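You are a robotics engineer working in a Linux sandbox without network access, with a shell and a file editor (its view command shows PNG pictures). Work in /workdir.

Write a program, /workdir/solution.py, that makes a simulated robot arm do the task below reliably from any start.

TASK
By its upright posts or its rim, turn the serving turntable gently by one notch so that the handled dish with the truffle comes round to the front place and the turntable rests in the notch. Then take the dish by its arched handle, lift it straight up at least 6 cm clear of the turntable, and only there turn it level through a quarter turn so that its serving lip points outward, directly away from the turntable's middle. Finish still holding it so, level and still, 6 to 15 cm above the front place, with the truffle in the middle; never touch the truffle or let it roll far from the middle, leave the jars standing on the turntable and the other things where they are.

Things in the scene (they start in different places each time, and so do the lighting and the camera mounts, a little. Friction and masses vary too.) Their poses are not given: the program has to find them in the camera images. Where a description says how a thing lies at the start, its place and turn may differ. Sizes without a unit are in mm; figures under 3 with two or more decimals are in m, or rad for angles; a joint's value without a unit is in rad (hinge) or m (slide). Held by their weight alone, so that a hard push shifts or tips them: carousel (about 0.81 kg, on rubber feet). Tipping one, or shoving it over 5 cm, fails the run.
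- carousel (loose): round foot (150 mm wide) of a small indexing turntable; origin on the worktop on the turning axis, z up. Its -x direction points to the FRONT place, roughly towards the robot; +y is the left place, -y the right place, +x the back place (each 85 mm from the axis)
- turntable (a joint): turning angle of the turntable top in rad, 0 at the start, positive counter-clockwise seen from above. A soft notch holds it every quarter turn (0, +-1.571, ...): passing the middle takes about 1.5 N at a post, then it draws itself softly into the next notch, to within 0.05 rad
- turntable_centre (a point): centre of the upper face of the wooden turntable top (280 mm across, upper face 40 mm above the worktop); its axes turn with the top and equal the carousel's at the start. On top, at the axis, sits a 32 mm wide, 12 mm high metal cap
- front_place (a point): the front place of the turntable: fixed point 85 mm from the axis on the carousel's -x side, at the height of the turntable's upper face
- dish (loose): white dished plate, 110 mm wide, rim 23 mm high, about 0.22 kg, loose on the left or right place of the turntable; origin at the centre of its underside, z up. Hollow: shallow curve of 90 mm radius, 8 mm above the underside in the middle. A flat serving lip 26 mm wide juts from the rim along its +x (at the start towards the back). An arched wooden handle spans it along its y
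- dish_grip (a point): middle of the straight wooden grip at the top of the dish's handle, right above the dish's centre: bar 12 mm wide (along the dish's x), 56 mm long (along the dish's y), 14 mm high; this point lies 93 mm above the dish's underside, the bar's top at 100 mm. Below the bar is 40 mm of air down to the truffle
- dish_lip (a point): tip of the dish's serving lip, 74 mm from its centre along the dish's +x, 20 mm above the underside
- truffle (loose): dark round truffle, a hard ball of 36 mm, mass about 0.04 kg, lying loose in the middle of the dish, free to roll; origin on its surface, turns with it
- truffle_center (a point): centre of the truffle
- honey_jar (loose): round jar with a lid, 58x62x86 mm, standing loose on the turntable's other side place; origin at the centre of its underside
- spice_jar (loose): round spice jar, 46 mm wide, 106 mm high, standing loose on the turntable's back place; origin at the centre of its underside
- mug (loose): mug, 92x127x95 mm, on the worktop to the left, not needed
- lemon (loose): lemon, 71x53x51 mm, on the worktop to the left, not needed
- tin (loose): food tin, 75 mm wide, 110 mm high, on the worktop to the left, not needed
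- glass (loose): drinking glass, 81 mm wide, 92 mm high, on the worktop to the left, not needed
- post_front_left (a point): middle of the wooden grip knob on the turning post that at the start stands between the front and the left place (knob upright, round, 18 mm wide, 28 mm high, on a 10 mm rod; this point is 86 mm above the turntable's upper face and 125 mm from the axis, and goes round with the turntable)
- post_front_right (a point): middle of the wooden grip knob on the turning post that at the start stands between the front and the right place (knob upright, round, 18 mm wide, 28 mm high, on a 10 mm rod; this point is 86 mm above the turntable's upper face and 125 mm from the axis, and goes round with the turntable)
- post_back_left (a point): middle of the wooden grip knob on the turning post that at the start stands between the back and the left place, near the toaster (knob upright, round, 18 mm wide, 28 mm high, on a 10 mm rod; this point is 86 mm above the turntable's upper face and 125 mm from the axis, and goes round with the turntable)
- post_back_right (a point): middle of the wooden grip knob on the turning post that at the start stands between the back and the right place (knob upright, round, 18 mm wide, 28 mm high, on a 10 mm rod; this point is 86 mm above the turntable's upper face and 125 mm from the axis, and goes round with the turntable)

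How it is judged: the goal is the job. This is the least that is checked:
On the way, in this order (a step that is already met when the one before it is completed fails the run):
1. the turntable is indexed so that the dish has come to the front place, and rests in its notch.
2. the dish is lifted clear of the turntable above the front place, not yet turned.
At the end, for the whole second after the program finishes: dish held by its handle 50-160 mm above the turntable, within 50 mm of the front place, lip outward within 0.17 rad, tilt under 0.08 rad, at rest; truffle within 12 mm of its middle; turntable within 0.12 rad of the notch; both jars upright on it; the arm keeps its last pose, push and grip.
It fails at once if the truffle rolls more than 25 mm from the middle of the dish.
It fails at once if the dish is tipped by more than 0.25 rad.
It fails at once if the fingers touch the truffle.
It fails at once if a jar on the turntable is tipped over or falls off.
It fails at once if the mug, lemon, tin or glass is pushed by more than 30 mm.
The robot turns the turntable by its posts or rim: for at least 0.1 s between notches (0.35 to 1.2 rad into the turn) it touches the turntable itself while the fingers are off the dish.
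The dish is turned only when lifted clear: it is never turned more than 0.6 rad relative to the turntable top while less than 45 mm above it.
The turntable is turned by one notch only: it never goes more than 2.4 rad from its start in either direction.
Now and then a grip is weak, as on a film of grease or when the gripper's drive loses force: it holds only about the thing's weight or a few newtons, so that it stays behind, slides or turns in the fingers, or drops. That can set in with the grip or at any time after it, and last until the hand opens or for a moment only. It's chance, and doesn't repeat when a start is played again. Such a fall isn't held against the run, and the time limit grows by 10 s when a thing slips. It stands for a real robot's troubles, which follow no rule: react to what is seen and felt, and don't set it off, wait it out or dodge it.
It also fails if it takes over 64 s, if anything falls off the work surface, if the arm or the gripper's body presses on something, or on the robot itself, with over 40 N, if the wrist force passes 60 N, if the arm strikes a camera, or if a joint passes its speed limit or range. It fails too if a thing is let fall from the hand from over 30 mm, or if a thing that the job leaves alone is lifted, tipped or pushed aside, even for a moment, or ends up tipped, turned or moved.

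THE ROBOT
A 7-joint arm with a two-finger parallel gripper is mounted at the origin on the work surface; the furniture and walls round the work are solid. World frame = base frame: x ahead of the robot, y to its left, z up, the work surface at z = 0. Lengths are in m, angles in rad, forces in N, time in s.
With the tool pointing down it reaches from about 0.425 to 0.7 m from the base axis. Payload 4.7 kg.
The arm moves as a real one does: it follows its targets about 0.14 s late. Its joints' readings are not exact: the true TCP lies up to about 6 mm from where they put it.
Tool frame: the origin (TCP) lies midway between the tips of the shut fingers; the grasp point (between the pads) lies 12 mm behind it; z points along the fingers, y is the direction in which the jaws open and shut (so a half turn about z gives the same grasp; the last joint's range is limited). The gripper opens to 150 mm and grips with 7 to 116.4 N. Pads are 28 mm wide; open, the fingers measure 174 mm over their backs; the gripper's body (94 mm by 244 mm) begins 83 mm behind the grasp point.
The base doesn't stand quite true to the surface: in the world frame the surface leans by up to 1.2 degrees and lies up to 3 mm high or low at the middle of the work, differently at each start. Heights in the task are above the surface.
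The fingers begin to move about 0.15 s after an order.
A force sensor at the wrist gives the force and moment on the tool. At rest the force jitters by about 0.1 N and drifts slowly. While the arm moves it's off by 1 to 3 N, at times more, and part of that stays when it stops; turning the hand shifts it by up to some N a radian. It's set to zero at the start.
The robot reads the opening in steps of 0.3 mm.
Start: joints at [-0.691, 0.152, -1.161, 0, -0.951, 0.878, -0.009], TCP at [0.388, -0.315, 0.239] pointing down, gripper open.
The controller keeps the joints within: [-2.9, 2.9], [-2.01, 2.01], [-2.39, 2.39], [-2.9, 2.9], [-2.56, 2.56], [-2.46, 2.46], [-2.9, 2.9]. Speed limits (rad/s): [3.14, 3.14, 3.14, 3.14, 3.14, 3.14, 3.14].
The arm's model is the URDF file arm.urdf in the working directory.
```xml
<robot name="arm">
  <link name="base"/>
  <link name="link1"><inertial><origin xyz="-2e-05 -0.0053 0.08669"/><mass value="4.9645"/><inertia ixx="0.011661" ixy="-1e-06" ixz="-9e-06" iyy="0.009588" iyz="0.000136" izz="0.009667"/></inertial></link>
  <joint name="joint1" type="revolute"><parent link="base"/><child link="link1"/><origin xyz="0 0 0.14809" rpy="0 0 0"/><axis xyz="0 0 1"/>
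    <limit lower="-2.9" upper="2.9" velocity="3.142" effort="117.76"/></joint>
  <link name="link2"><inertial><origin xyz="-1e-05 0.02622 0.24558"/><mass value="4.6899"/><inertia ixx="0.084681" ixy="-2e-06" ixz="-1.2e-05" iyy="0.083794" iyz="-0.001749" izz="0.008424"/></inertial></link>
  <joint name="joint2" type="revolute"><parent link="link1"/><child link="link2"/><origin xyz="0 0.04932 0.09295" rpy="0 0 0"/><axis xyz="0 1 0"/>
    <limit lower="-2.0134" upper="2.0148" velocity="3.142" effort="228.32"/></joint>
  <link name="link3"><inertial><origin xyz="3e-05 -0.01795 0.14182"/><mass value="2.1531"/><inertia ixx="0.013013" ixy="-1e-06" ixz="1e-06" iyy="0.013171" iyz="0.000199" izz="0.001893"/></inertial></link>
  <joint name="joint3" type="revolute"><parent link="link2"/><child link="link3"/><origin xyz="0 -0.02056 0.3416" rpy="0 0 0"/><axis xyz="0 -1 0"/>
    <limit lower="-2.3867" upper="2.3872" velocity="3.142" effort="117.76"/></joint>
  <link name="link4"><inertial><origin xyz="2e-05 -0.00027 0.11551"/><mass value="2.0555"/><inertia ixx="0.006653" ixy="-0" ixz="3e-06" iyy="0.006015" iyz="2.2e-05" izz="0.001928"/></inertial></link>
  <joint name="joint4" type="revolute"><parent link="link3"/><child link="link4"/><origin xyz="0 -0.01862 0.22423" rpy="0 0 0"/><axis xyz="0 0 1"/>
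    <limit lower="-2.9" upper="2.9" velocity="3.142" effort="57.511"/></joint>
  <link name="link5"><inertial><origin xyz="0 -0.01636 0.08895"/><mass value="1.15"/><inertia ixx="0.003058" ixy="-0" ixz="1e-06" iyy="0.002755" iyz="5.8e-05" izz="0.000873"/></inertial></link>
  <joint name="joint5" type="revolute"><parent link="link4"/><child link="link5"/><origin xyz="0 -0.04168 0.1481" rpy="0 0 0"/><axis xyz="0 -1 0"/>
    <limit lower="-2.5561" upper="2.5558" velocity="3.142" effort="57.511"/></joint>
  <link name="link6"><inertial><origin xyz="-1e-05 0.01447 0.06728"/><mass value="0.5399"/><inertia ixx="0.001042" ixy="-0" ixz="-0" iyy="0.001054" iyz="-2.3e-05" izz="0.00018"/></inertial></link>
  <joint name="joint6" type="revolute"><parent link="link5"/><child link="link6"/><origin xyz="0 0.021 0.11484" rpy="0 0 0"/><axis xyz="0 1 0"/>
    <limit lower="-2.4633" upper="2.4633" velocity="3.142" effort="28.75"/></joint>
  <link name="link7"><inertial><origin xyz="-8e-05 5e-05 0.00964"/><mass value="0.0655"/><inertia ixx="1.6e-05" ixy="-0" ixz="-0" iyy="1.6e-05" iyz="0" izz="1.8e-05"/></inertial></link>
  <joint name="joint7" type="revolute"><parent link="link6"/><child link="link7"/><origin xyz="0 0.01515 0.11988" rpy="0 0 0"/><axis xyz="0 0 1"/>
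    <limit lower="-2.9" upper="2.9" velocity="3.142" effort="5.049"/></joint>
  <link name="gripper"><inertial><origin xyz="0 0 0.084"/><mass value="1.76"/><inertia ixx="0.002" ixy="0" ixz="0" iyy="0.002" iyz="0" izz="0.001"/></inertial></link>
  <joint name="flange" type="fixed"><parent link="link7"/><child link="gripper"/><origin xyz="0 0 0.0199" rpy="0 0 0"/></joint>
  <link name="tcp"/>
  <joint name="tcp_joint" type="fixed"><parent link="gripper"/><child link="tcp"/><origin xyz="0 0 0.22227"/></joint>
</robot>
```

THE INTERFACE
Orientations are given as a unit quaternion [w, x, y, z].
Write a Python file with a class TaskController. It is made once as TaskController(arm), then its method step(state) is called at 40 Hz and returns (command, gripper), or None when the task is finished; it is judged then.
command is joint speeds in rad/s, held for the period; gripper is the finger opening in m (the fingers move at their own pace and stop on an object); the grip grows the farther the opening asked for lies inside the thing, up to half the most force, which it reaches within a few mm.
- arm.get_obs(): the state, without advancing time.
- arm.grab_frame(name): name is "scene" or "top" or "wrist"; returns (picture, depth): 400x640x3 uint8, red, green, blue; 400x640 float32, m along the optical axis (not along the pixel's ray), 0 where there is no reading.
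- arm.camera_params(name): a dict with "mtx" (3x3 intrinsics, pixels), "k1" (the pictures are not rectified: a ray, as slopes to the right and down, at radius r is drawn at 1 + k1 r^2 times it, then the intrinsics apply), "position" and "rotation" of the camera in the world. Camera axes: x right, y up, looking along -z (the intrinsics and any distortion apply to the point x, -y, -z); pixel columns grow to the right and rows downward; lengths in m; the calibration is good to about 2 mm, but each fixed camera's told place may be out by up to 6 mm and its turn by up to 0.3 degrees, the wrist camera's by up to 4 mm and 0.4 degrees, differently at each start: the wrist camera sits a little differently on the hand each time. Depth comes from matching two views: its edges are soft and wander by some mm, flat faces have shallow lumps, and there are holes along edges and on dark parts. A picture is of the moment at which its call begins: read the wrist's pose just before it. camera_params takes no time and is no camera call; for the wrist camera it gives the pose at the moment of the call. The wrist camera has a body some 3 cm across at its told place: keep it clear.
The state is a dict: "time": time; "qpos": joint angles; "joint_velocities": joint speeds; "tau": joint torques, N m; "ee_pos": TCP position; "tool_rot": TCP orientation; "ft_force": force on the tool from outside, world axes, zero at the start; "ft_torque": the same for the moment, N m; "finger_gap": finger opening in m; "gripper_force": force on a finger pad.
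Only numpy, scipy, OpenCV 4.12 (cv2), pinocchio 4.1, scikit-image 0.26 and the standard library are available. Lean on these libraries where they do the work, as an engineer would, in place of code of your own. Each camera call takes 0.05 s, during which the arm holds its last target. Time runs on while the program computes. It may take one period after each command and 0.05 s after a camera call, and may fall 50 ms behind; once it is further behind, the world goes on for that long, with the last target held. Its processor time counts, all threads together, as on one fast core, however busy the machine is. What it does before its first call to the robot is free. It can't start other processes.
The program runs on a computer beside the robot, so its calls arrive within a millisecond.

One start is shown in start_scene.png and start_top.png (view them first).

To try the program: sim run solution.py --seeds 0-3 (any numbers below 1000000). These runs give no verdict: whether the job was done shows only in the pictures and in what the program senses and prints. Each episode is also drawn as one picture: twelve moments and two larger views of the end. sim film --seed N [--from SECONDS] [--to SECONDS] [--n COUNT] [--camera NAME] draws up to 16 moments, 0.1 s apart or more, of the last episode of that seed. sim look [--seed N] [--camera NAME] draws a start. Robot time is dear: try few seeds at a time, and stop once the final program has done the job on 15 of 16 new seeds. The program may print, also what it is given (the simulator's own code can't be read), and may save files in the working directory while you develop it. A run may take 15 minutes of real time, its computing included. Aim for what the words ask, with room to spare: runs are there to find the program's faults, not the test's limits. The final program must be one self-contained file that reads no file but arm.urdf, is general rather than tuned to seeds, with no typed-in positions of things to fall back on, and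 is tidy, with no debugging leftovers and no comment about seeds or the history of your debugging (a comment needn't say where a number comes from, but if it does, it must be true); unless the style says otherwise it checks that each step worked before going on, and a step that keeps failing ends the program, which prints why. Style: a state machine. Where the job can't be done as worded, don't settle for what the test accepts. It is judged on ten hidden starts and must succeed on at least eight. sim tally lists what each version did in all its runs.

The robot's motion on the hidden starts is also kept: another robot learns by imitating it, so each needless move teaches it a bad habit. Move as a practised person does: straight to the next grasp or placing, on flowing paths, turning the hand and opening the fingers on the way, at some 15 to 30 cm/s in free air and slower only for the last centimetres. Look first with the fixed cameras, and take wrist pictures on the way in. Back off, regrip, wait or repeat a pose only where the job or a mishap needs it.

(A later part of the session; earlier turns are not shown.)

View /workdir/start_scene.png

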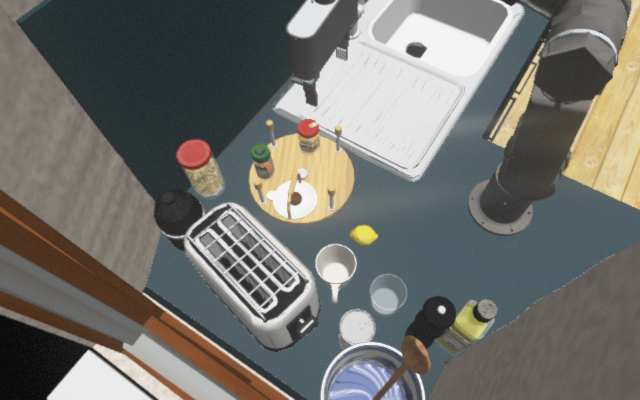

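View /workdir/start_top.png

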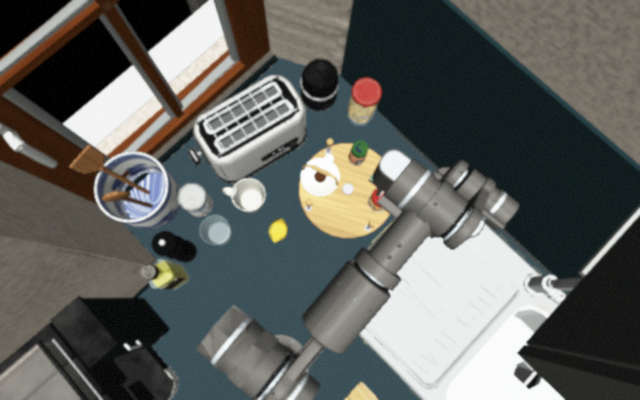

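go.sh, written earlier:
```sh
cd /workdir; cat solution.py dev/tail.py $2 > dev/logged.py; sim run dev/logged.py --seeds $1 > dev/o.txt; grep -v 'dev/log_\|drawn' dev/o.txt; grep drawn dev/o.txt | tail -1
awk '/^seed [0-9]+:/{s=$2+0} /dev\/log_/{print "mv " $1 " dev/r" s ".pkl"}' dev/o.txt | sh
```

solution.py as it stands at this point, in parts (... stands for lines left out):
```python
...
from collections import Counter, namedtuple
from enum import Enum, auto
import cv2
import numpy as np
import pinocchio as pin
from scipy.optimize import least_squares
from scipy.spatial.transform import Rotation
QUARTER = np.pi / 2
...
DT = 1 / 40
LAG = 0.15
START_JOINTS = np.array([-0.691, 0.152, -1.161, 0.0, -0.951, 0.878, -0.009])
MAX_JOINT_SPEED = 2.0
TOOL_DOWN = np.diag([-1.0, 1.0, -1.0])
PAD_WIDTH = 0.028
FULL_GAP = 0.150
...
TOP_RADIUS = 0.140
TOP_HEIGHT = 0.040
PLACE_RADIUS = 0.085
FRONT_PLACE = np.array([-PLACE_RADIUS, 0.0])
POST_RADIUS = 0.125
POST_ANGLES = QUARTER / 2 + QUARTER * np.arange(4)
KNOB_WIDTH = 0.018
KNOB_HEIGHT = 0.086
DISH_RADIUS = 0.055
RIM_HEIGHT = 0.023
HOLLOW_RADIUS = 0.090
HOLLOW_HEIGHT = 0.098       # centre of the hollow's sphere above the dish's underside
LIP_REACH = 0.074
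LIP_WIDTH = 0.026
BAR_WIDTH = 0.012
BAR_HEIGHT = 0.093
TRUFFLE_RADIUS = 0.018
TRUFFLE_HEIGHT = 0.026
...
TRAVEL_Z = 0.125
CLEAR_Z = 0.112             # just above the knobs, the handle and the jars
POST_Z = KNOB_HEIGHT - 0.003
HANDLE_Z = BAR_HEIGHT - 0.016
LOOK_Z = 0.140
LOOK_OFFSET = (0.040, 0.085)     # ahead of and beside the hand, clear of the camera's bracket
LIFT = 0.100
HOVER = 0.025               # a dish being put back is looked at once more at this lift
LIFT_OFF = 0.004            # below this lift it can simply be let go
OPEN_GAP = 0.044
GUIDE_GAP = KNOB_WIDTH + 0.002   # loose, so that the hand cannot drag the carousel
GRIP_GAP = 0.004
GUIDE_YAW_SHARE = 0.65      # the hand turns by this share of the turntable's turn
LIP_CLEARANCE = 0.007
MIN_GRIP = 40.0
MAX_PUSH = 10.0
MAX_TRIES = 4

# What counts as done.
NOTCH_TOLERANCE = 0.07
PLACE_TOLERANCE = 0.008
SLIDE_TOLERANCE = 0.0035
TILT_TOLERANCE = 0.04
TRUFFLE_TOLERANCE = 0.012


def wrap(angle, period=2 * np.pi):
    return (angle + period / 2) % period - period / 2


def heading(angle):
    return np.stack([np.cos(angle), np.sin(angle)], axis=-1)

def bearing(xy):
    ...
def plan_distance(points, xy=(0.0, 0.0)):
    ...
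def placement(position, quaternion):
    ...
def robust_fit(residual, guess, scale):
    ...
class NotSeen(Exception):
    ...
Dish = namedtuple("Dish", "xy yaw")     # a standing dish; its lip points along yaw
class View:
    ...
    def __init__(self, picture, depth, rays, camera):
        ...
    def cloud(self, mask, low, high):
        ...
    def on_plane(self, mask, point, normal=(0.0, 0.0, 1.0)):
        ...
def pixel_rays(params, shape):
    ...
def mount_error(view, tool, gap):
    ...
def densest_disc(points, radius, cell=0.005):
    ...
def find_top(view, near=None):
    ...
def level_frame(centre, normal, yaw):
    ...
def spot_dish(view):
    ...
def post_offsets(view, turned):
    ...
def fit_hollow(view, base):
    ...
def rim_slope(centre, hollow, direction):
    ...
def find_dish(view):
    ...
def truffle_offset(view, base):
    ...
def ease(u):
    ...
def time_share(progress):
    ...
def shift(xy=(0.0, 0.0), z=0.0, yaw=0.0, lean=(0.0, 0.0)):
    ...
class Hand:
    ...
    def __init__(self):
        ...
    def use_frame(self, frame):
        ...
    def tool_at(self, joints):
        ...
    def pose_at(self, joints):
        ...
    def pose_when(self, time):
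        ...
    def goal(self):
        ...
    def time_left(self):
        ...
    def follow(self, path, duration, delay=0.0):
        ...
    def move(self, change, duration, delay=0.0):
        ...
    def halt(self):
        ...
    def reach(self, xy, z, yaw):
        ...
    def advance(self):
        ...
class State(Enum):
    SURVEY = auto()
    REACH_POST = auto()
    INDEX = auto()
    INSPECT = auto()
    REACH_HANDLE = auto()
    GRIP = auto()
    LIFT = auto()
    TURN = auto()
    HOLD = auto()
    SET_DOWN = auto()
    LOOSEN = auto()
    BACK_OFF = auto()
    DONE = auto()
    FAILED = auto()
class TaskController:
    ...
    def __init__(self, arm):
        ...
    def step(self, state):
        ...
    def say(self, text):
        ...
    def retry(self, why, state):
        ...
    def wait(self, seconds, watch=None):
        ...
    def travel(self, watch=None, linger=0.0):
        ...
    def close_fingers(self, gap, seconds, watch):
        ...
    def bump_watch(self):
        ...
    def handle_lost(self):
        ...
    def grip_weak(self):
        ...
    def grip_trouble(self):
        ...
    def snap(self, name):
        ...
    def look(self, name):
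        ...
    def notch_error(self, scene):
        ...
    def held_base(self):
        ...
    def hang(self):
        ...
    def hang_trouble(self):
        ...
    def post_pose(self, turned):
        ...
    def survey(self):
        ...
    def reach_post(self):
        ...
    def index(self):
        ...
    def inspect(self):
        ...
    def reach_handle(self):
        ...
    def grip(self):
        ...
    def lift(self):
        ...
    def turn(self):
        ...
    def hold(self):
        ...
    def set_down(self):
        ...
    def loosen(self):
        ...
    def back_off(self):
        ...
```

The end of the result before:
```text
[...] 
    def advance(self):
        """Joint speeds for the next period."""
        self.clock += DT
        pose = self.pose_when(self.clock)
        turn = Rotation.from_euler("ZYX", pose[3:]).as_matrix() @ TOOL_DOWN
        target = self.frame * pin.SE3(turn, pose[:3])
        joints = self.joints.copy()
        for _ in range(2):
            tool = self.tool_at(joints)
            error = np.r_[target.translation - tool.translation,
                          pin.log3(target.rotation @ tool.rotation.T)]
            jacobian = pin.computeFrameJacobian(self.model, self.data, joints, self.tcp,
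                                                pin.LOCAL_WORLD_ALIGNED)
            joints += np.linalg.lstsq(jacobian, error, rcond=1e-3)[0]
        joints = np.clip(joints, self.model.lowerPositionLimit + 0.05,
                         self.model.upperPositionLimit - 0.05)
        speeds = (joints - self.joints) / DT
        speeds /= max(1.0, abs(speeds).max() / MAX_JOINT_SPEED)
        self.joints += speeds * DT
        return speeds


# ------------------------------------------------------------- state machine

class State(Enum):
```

```bash
cd /workdir; python - <<'E'
s=open('solution.py').read()
s=s.replace('''def wrap(angle, period=2 * np.pi):
    return (angle + period / 2) % period - period / 2''','''def wrap(angle):
    return (angle + np.pi) % (2 * np.pi) - np.pi''').replace("SLIDE_TOLERANCE = 0.0035","SLIDE_TOLERANCE = 0.004")
s=s.replace("# loose, so that the hand cannot drag the carousel","# loose, so that small errors do not drag the carousel")
open('solution.py','w').write(s)
E
cat > dev/inj3.py <<'E'

class TaskController(TaskController):
    """Injected: false weak readings just after the grip, early in the lift, mid-lift and in the final hold."""
    n=0
    def step(s,st):
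        st=dict(st);nm=s.state.name
        if s.n<3 and nm=='LIFT' and s.hand.time_left<(1.15,.95,.6)[s.n] or s.n==3 and nm=='HOLD': st['gripper_force']=9.;s.n+=1
        return super().step(st)
E
sh dev/go.sh 31 dev/inj3.py
```

```text
seed 31: ran (25.37 s)
  peaks (forces smoothed over 0.04 s; joint_speed as a share of its limit): {'wrist_N': 4.63, 'joint_speed': 0.61}
  printed:
     0.05 s SURVEY: the dish is on the right place
     4.17 s INSPECT: the dish is at the front, the turntable +0.030 rad from its notch
     6.40 s LIFT: the grip is down to 9 N; next SET_DOWN
     7.92 s LIFT: the grip is down to 9 N; next SET_DOWN
     7.92 s SET_DOWN: hang [-0.0002  0.0033]
    10.55 s LIFT: the grip is down to 9 N; next SET_DOWN
    11.15 s SET_DOWN: hang [0.0001 0.0044]
    14.38 s LIFT: hang [0.     0.0044]
    16.40 s HOLD: the grip is down to 9 N; next SET_DOWN
    18.30 s SET_DOWN: hang [-0.0003  0.0033]
    21.52 s LIFT: hang [-0.0001  0.0069]
    23.88 s HOLD: hang [-0.0003  0.0065]
    23.88 s HOLD: done: the dish is 100 mm up, the truffle 4 mm from its middle, the turntable +0.014 rad from its notch
1 run
seed 31 drawn, picture: /workdir/pics/film_42_31.png
```

```bash
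cd /workdir; sim run solution.py --seeds 1000-1007 | grep -v 'printed:'
```

```text
seed 1000: ran (11.62 s)
  peaks (forces smoothed over 0.04 s; joint_speed as a share of its limit): {'wrist_N': 4.66, 'joint_speed': 0.5}
     0.05 s SURVEY: the dish is on the left place
     4.55 s INSPECT: the dish is at the front, the turntable -0.012 rad from its notch
    10.28 s HOLD: done: the dish is 100 mm up, the truffle 2 mm from its middle, the turntable -0.014 rad from its notch
seed 1001: ran (11.42 s, 0.05 s of it while the program computed)
  peaks (forces smoothed over 0.04 s; joint_speed as a share of its limit): {'wrist_N': 5.07, 'joint_speed': 0.5}
     0.05 s SURVEY: the dish is on the right place
     4.33 s INSPECT: the dish is at the front, the turntable +0.020 rad from its notch
    10.07 s HOLD: done: the dish is 101 mm up, the truffle 5 mm from its middle, the turntable +0.010 rad from its notch
seed 1002: ran (11.62 s)
  peaks (forces smoothed over 0.04 s; joint_speed as a share of its limit): {'wrist_N': 5.16, 'joint_speed': 0.53}
     0.05 s SURVEY: the dish is on the left place
     4.42 s INSPECT: the dish is at the front, the turntable +0.020 rad from its notch
    10.28 s HOLD: done: the dish is 101 mm up, the truffle 1 mm from its middle, the turntable +0.008 rad from its notch
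seed 1003: ran (11.4 s)
  peaks (forces smoothed over 0.04 s; joint_speed as a share of its limit): {'wrist_N': 4.15, 'joint_speed': 0.51}
     0.05 s SURVEY: the dish is on the right place
     4.22 s INSPECT: the dish is at the front, the turntable +0.005 rad from its notch
    10.05 s HOLD: done: the dish is 101 mm up, the truffle 2 mm from its middle, the turntable -0.009 rad from its notch
seed 1004: ran (11.62 s)
  peaks (forces smoothed over 0.04 s; joint_speed as a share of its limit): {'wrist_N': 5.29, 'joint_speed': 0.51}
     0.05 s SURVEY: the dish is on the left place
     4.50 s INSPECT: the dish is at the front, the turntable -0.014 rad from its notch
    10.28 s HOLD: done: the dish is 101 mm up, the truffle 4 mm from its middle, the turntable -0.012 rad from its notch
seed 1005: ran (11.37 s, 0.05 s of it while the program computed)
  peaks (forces smoothed over 0.04 s; joint_speed as a share of its limit): {'wrist_N': 4.7, 'joint_speed': 0.5}
     0.05 s SURVEY: the dish is on the right place
     4.28 s INSPECT: the dish is at the front, the turntable -0.016 rad from its notch
    10.03 s HOLD: done: the dish is 101 mm up, the truffle 3 mm from its middle, the turntable -0.012 rad from its notch
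seed 1006: ran (11.22 s)
  peaks (forces smoothed over 0.04 s; joint_speed as a share of its limit): {'wrist_N': 4.05, 'joint_speed': 0.5}
     0.05 s SURVEY: the dish is on the right place
     4.12 s INSPECT: the dish is at the front, the turntable +0.007 rad from its notch
     9.88 s HOLD: done: the dish is 100 mm up, the truffle 4 mm from its middle, the turntable +0.007 rad from its notch
seed 1007: ran (15.65 s)
  peaks (forces smoothed over 0.04 s; joint_speed as a share of its limit): {'wrist_N': 5.31, 'joint_speed': 0.52}
     0.05 s SURVEY: the dish is on the left place
     4.33 s INSPECT: the dish is at the front, the turntable +0.018 rad from its notch
     7.78 s TURN: the grip is down to 26 N; next SET_DOWN
    14.30 s HOLD: done: the dish is 100 mm up, the truffle 2 mm from its middle, the turntable +0.027 rad from its notch
seed 1000 drawn, picture: /workdir/pics/film_50_1000.png
seed 1001 drawn, picture: /workdir/pics/film_50_1001.png
seed 1002 drawn, picture: /workdir/pics/film_50_1002.png
seed 1003 drawn, picture: /workdir/pics/film_50_1003.png
seed 1004 drawn, picture: /workdir/pics/film_50_1004.png
seed 1005 drawn, picture: /workdir/pics/film_50_1005.png
seed 1006 drawn, picture: /workdir/pics/film_50_1006.png
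seed 1007 drawn, picture: /workdir/pics/film_50_1007.png
8 run
```

View /workdir/pics/film_50_1007.png

```bash
cd /workdir; sim tally | tail -3; ls pics | grep -q '_1008.png' || sim run solution.py --seeds 1008-1015 | grep -v 'printed:'
```

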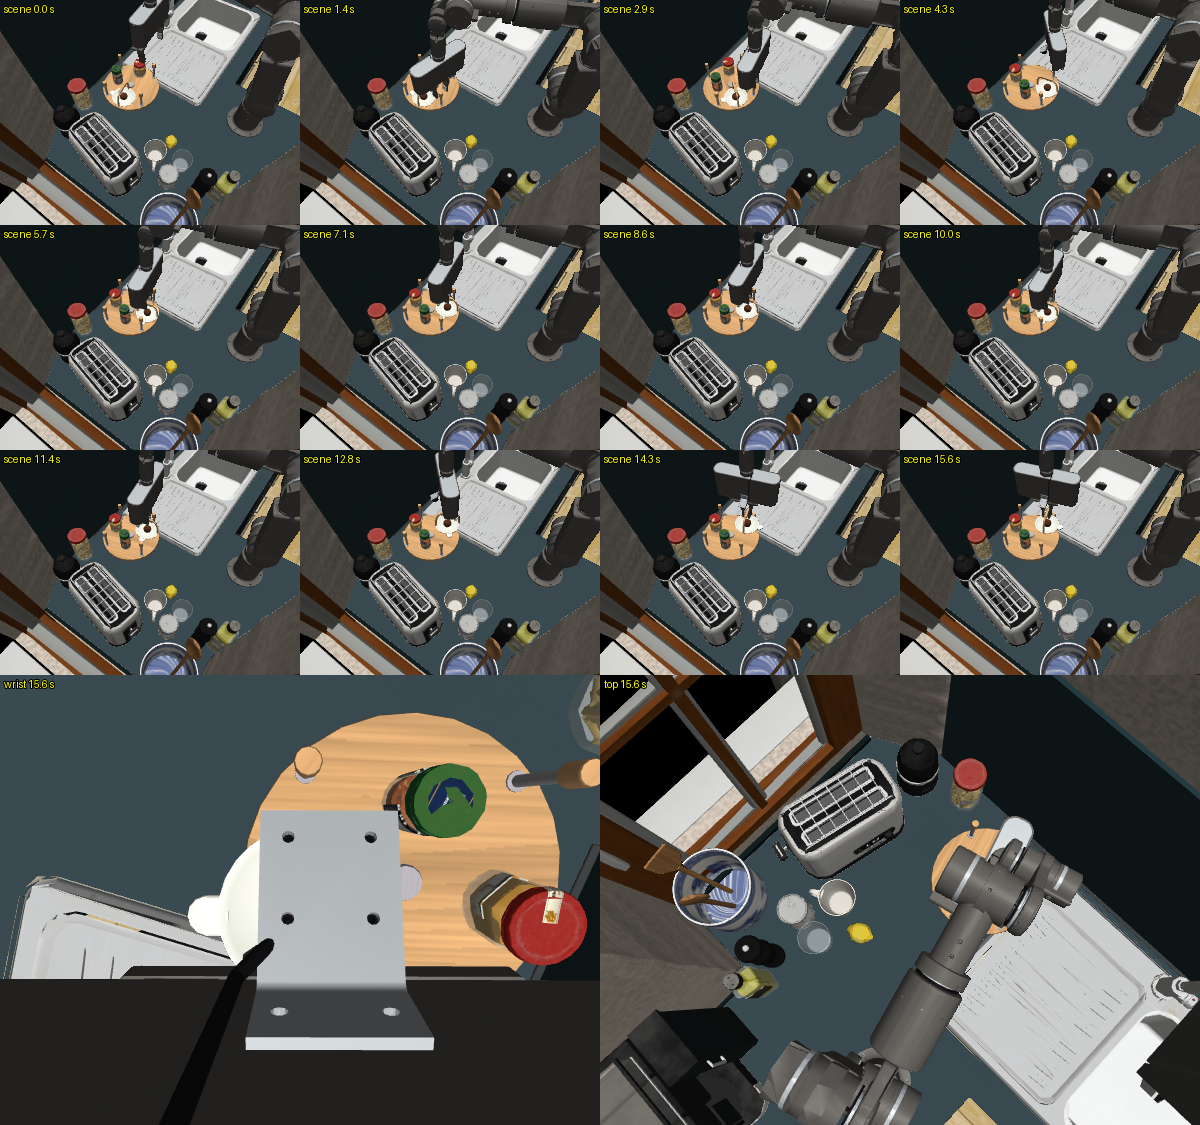

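```text
version 7, dev/logged.py: 4 runs, on seeds 30-33; peak wrist force 5 N, highest fall 0 mm, largest shift of a thing to be left alone 0 mm
version 8, dev/logged.py: 1 runs, on seeds 31; peak wrist force 5 N, highest fall 1 mm, largest shift of a thing to be left alone 0 mm
version 9, solution.py as it stands: 8 runs, on seeds 1000-1007; peak wrist force 5 N, highest fall 1 mm, largest shift of a thing to be left alone 0 mm
seed 1008: ran (11.65 s)
  peaks (forces smoothed over 0.04 s; joint_speed as a share of its limit): {'wrist_N': 5.34, 'joint_speed': 0.53}
     0.05 s SURVEY: the dish is on the left place
     4.42 s INSPECT: the dish is at the front, the turntable -0.011 rad from its notch
    10.30 s HOLD: done: the dish is 101 mm up, the truffle 2 mm from its middle, the turntable +0.004 rad from its notch
seed 1009: ran (11.57 s)
  peaks (forces smoothed over 0.04 s; joint_speed as a share of its limit): {'wrist_N': 4.62, 'joint_speed': 0.51}
     0.05 s SURVEY: the dish is on the left place
     4.45 s INSPECT: the dish is at the front, the turntable -0.022 rad from its notch
    10.22 s HOLD: done: the dish is 101 mm up, the truffle 1 mm from its middle, the turntable -0.023 rad from its notch
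seed 1010: ran (11.62 s)
  peaks (forces smoothed over 0.04 s; joint_speed as a share of its limit): {'wrist_N': 5.35, 'joint_speed': 0.51}
     0.05 s SURVEY: the dish is on the left place
     4.50 s INSPECT: the dish is at the front, the turntable -0.013 rad from its notch
    10.28 s HOLD: done: the dish is 100 mm up, the truffle 3 mm from its middle, the turntable +0.004 rad from its notch
seed 1011: ran (11.55 s)
  peaks (forces smoothed over 0.04 s; joint_speed as a share of its limit): {'wrist_N': 5.36, 'joint_speed': 0.49}
     0.05 s SURVEY: the dish is on the left place
     4.47 s INSPECT: the dish is at the front, the turntable -0.015 rad from its notch
    10.20 s HOLD: done: the dish is 101 mm up, the truffle 3 mm from its middle, the turntable -0.003 rad from its notch
seed 1012: ran (11.72 s)
  peaks (forces smoothed over 0.04 s; joint_speed as a share of its limit): {'wrist_N': 5.04, 'joint_speed': 0.52}
     0.05 s SURVEY: the dish is on the left place
     4.55 s INSPECT: the dish is at the front, the turntable -0.016 rad from its notch
    10.38 s HOLD: done: the dish is 100 mm up, the truffle 2 mm from its middle, the turntable +0.000 rad from its notch
seed 1013: ran (11.3 s)
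  peaks (forces smoothed over 0.04 s; joint_speed as a share of its limit): {'wrist_N': 5.15, 'joint_speed': 0.51}
     0.05 s SURVEY: the dish is on the right place
     4.17 s INSPECT: the dish is at the front, the turntable +0.021 rad from its notch
     9.95 s HOLD: done: the dish is 101 mm up, the truffle 3 mm from its middle, the turntable -0.006 rad from its notch
seed 1014: ran (11.48 s, 0.06 s of it while the program computed)
  peaks (forces smoothed over 0.04 s; joint_speed as a share of its limit): {'wrist_N': 4.59, 'joint_speed': 0.5}
     0.05 s SURVEY: the dish is on the left place
     4.38 s INSPECT: the dish is at the front, the turntable -0.017 rad from its notch
    10.13 s HOLD: done: the dish is 100 mm up, the truffle 2 mm from its middle, the turntable -0.023 rad from its notch
seed 1015: ran (11.25 s)
  peaks (forces smoothed over 0.04 s; joint_speed as a share of its limit): {'wrist_N': 4.39, 'joint_speed': 0.52}
     0.05 s SURVEY: the dish is on the right place
     4.10 s INSPECT: the dish is at the front, the turntable +0.030 rad from its notch
     9.90 s HOLD: done: the dish is 100 mm up, the truffle 3 mm from its middle, the turntable +0.016 rad from its notch
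seed 1008 drawn, picture: /workdir/pics/film_58_1008.png
seed 1009 drawn, picture: /workdir/pics/film_58_1009.png
seed 1010 drawn, picture: /workdir/pics/film_58_1010.png
seed 1011 drawn, picture: /workdir/pics/film_58_1011.png
seed 1012 drawn, picture: /workdir/pics/film_58_1012.png
seed 1013 drawn, picture: /workdir/pics/film_58_1013.png
seed 1014 drawn, picture: /workdir/pics/film_58_1014.png
seed 1015 drawn, picture: /workdir/pics/film_58_1015.png
8 run
```

```bash
cd /workdir; python - <<'E'
import cv2,glob,numpy as np
t=[]
for s in range(1000,1016):
    a=cv2.imread(glob.glob(f'pics/film_*_{s}.png')[0])
    b=np.hstack([cv2.resize(a[475:580,990:1090],(220,230),interpolation=cv2.INTER_CUBIC),cv2.resize(a[675:1075,:600],(270,230),interpolation=cv2.INTER_AREA)])
    cv2.putText(b,str(s),(230,222),0,.6,(0,255,255),2);t.append(b)
cv2.imwrite('dev/a.png',np.vstack([np.hstack(t[i:i+4]) for i in range(0,16,4)]))
E
sim tally; grep -n -i 'seed\|debug\|pickle\|open(' solution.py; rm -rf __pycache__
```

View /workdir/dev/a.png

```text
version 1, dev/cap.py: 6 runs, on seeds 0-5; peak wrist force 4 N, highest fall 0 mm, largest shift of a thing to be left alone 0 mm
version 2, dev/probe.py: 1 runs, on seeds 0; peak wrist force 6 N, highest fall 0 mm, largest shift of a thing to be left alone 0 mm
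version 3, dev/cap.py: 16 runs, on seeds 6-21; peak wrist force 4 N, highest fall 0 mm, largest shift of a thing to be left alone 0 mm
version 4, dev/logged.py: 10 runs, on seeds 2-4,7,10-12,18-19,21; peak wrist force 6 N, highest fall 0 mm, largest shift of a thing to be left alone 0 mm
version 5, dev/logged.py: 2 runs, on seeds 3,18; peak wrist force 6 N, highest fall 1 mm, largest shift of a thing to be left alone 0 mm
version 6, dev/logged.py: 2 runs, on seeds 10,12; peak wrist force 6 N, highest fall 1 mm, largest shift of a thing to be left alone 0 mm
version 7, dev/logged.py: 4 runs, on seeds 30-33; peak wrist force 5 N, highest fall 0 mm, largest shift of a thing to be left alone 0 mm
version 8, dev/logged.py: 1 runs, on seeds 31; peak wrist force 5 N, highest fall 1 mm, largest shift of a thing to be left alone 0 mm
version 9, solution.py as it stands: 16 runs, on seeds 1000-1015; peak wrist force 5 N, highest fall 1 mm, largest shift of a thing to be left alone 0 mm
```

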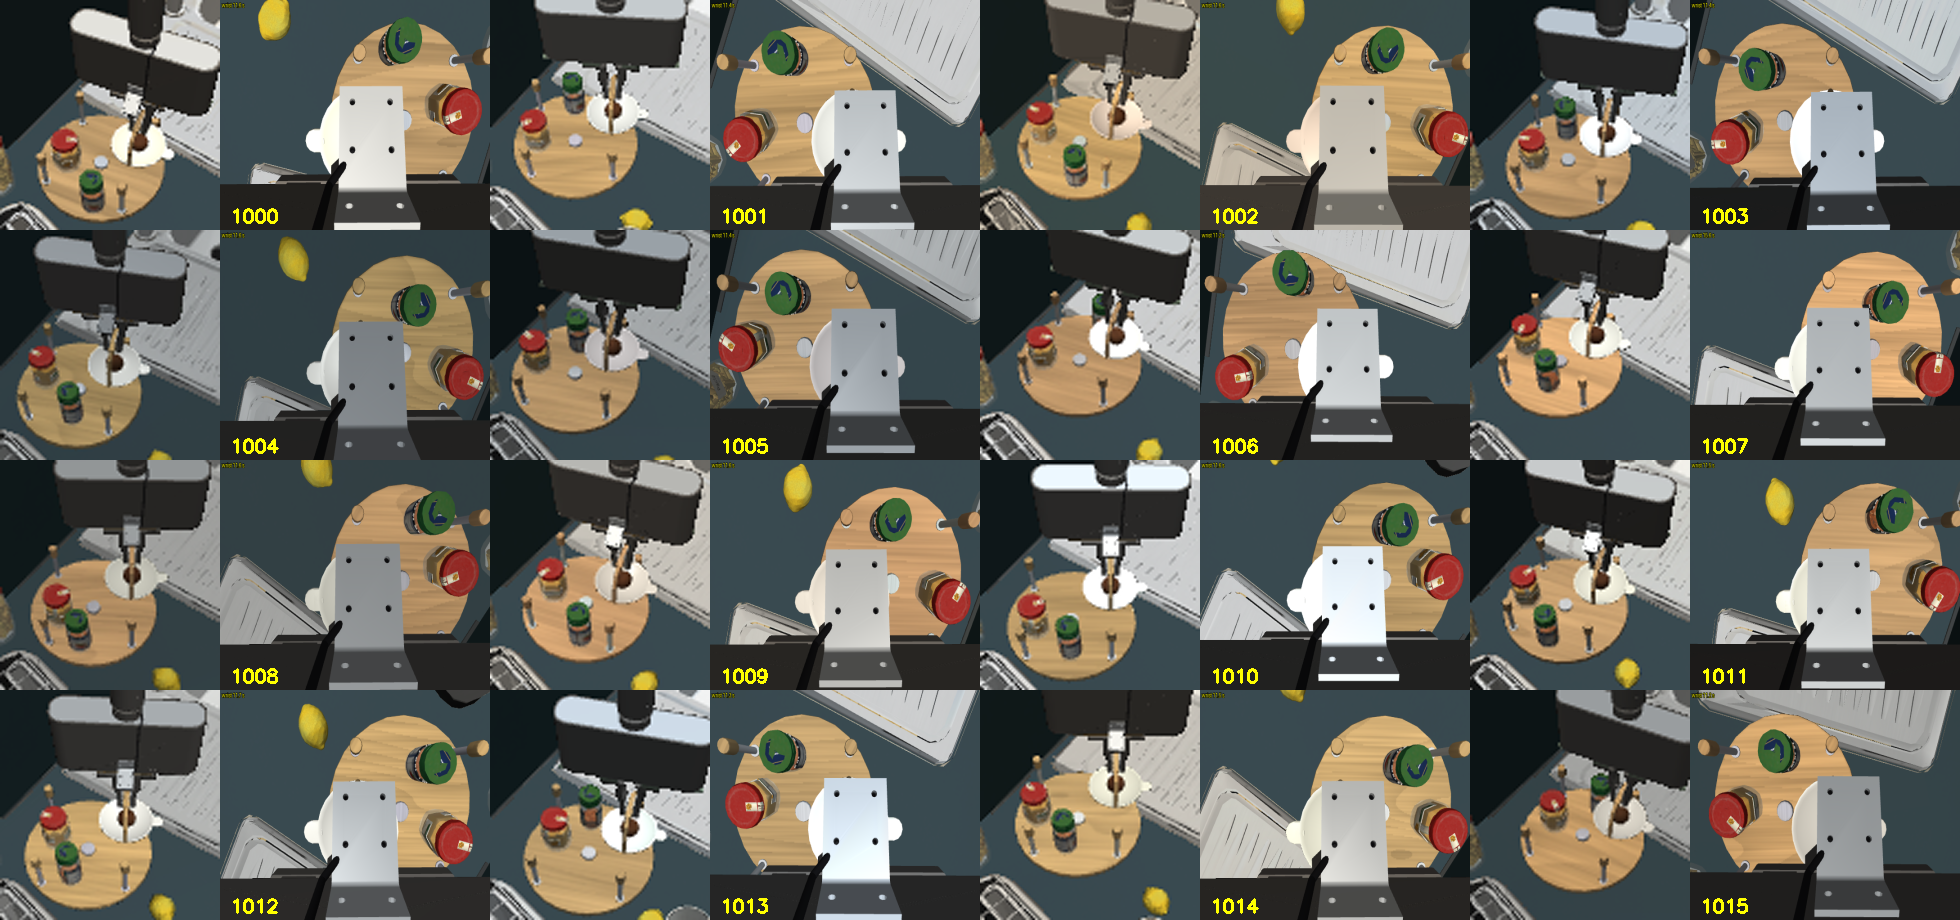

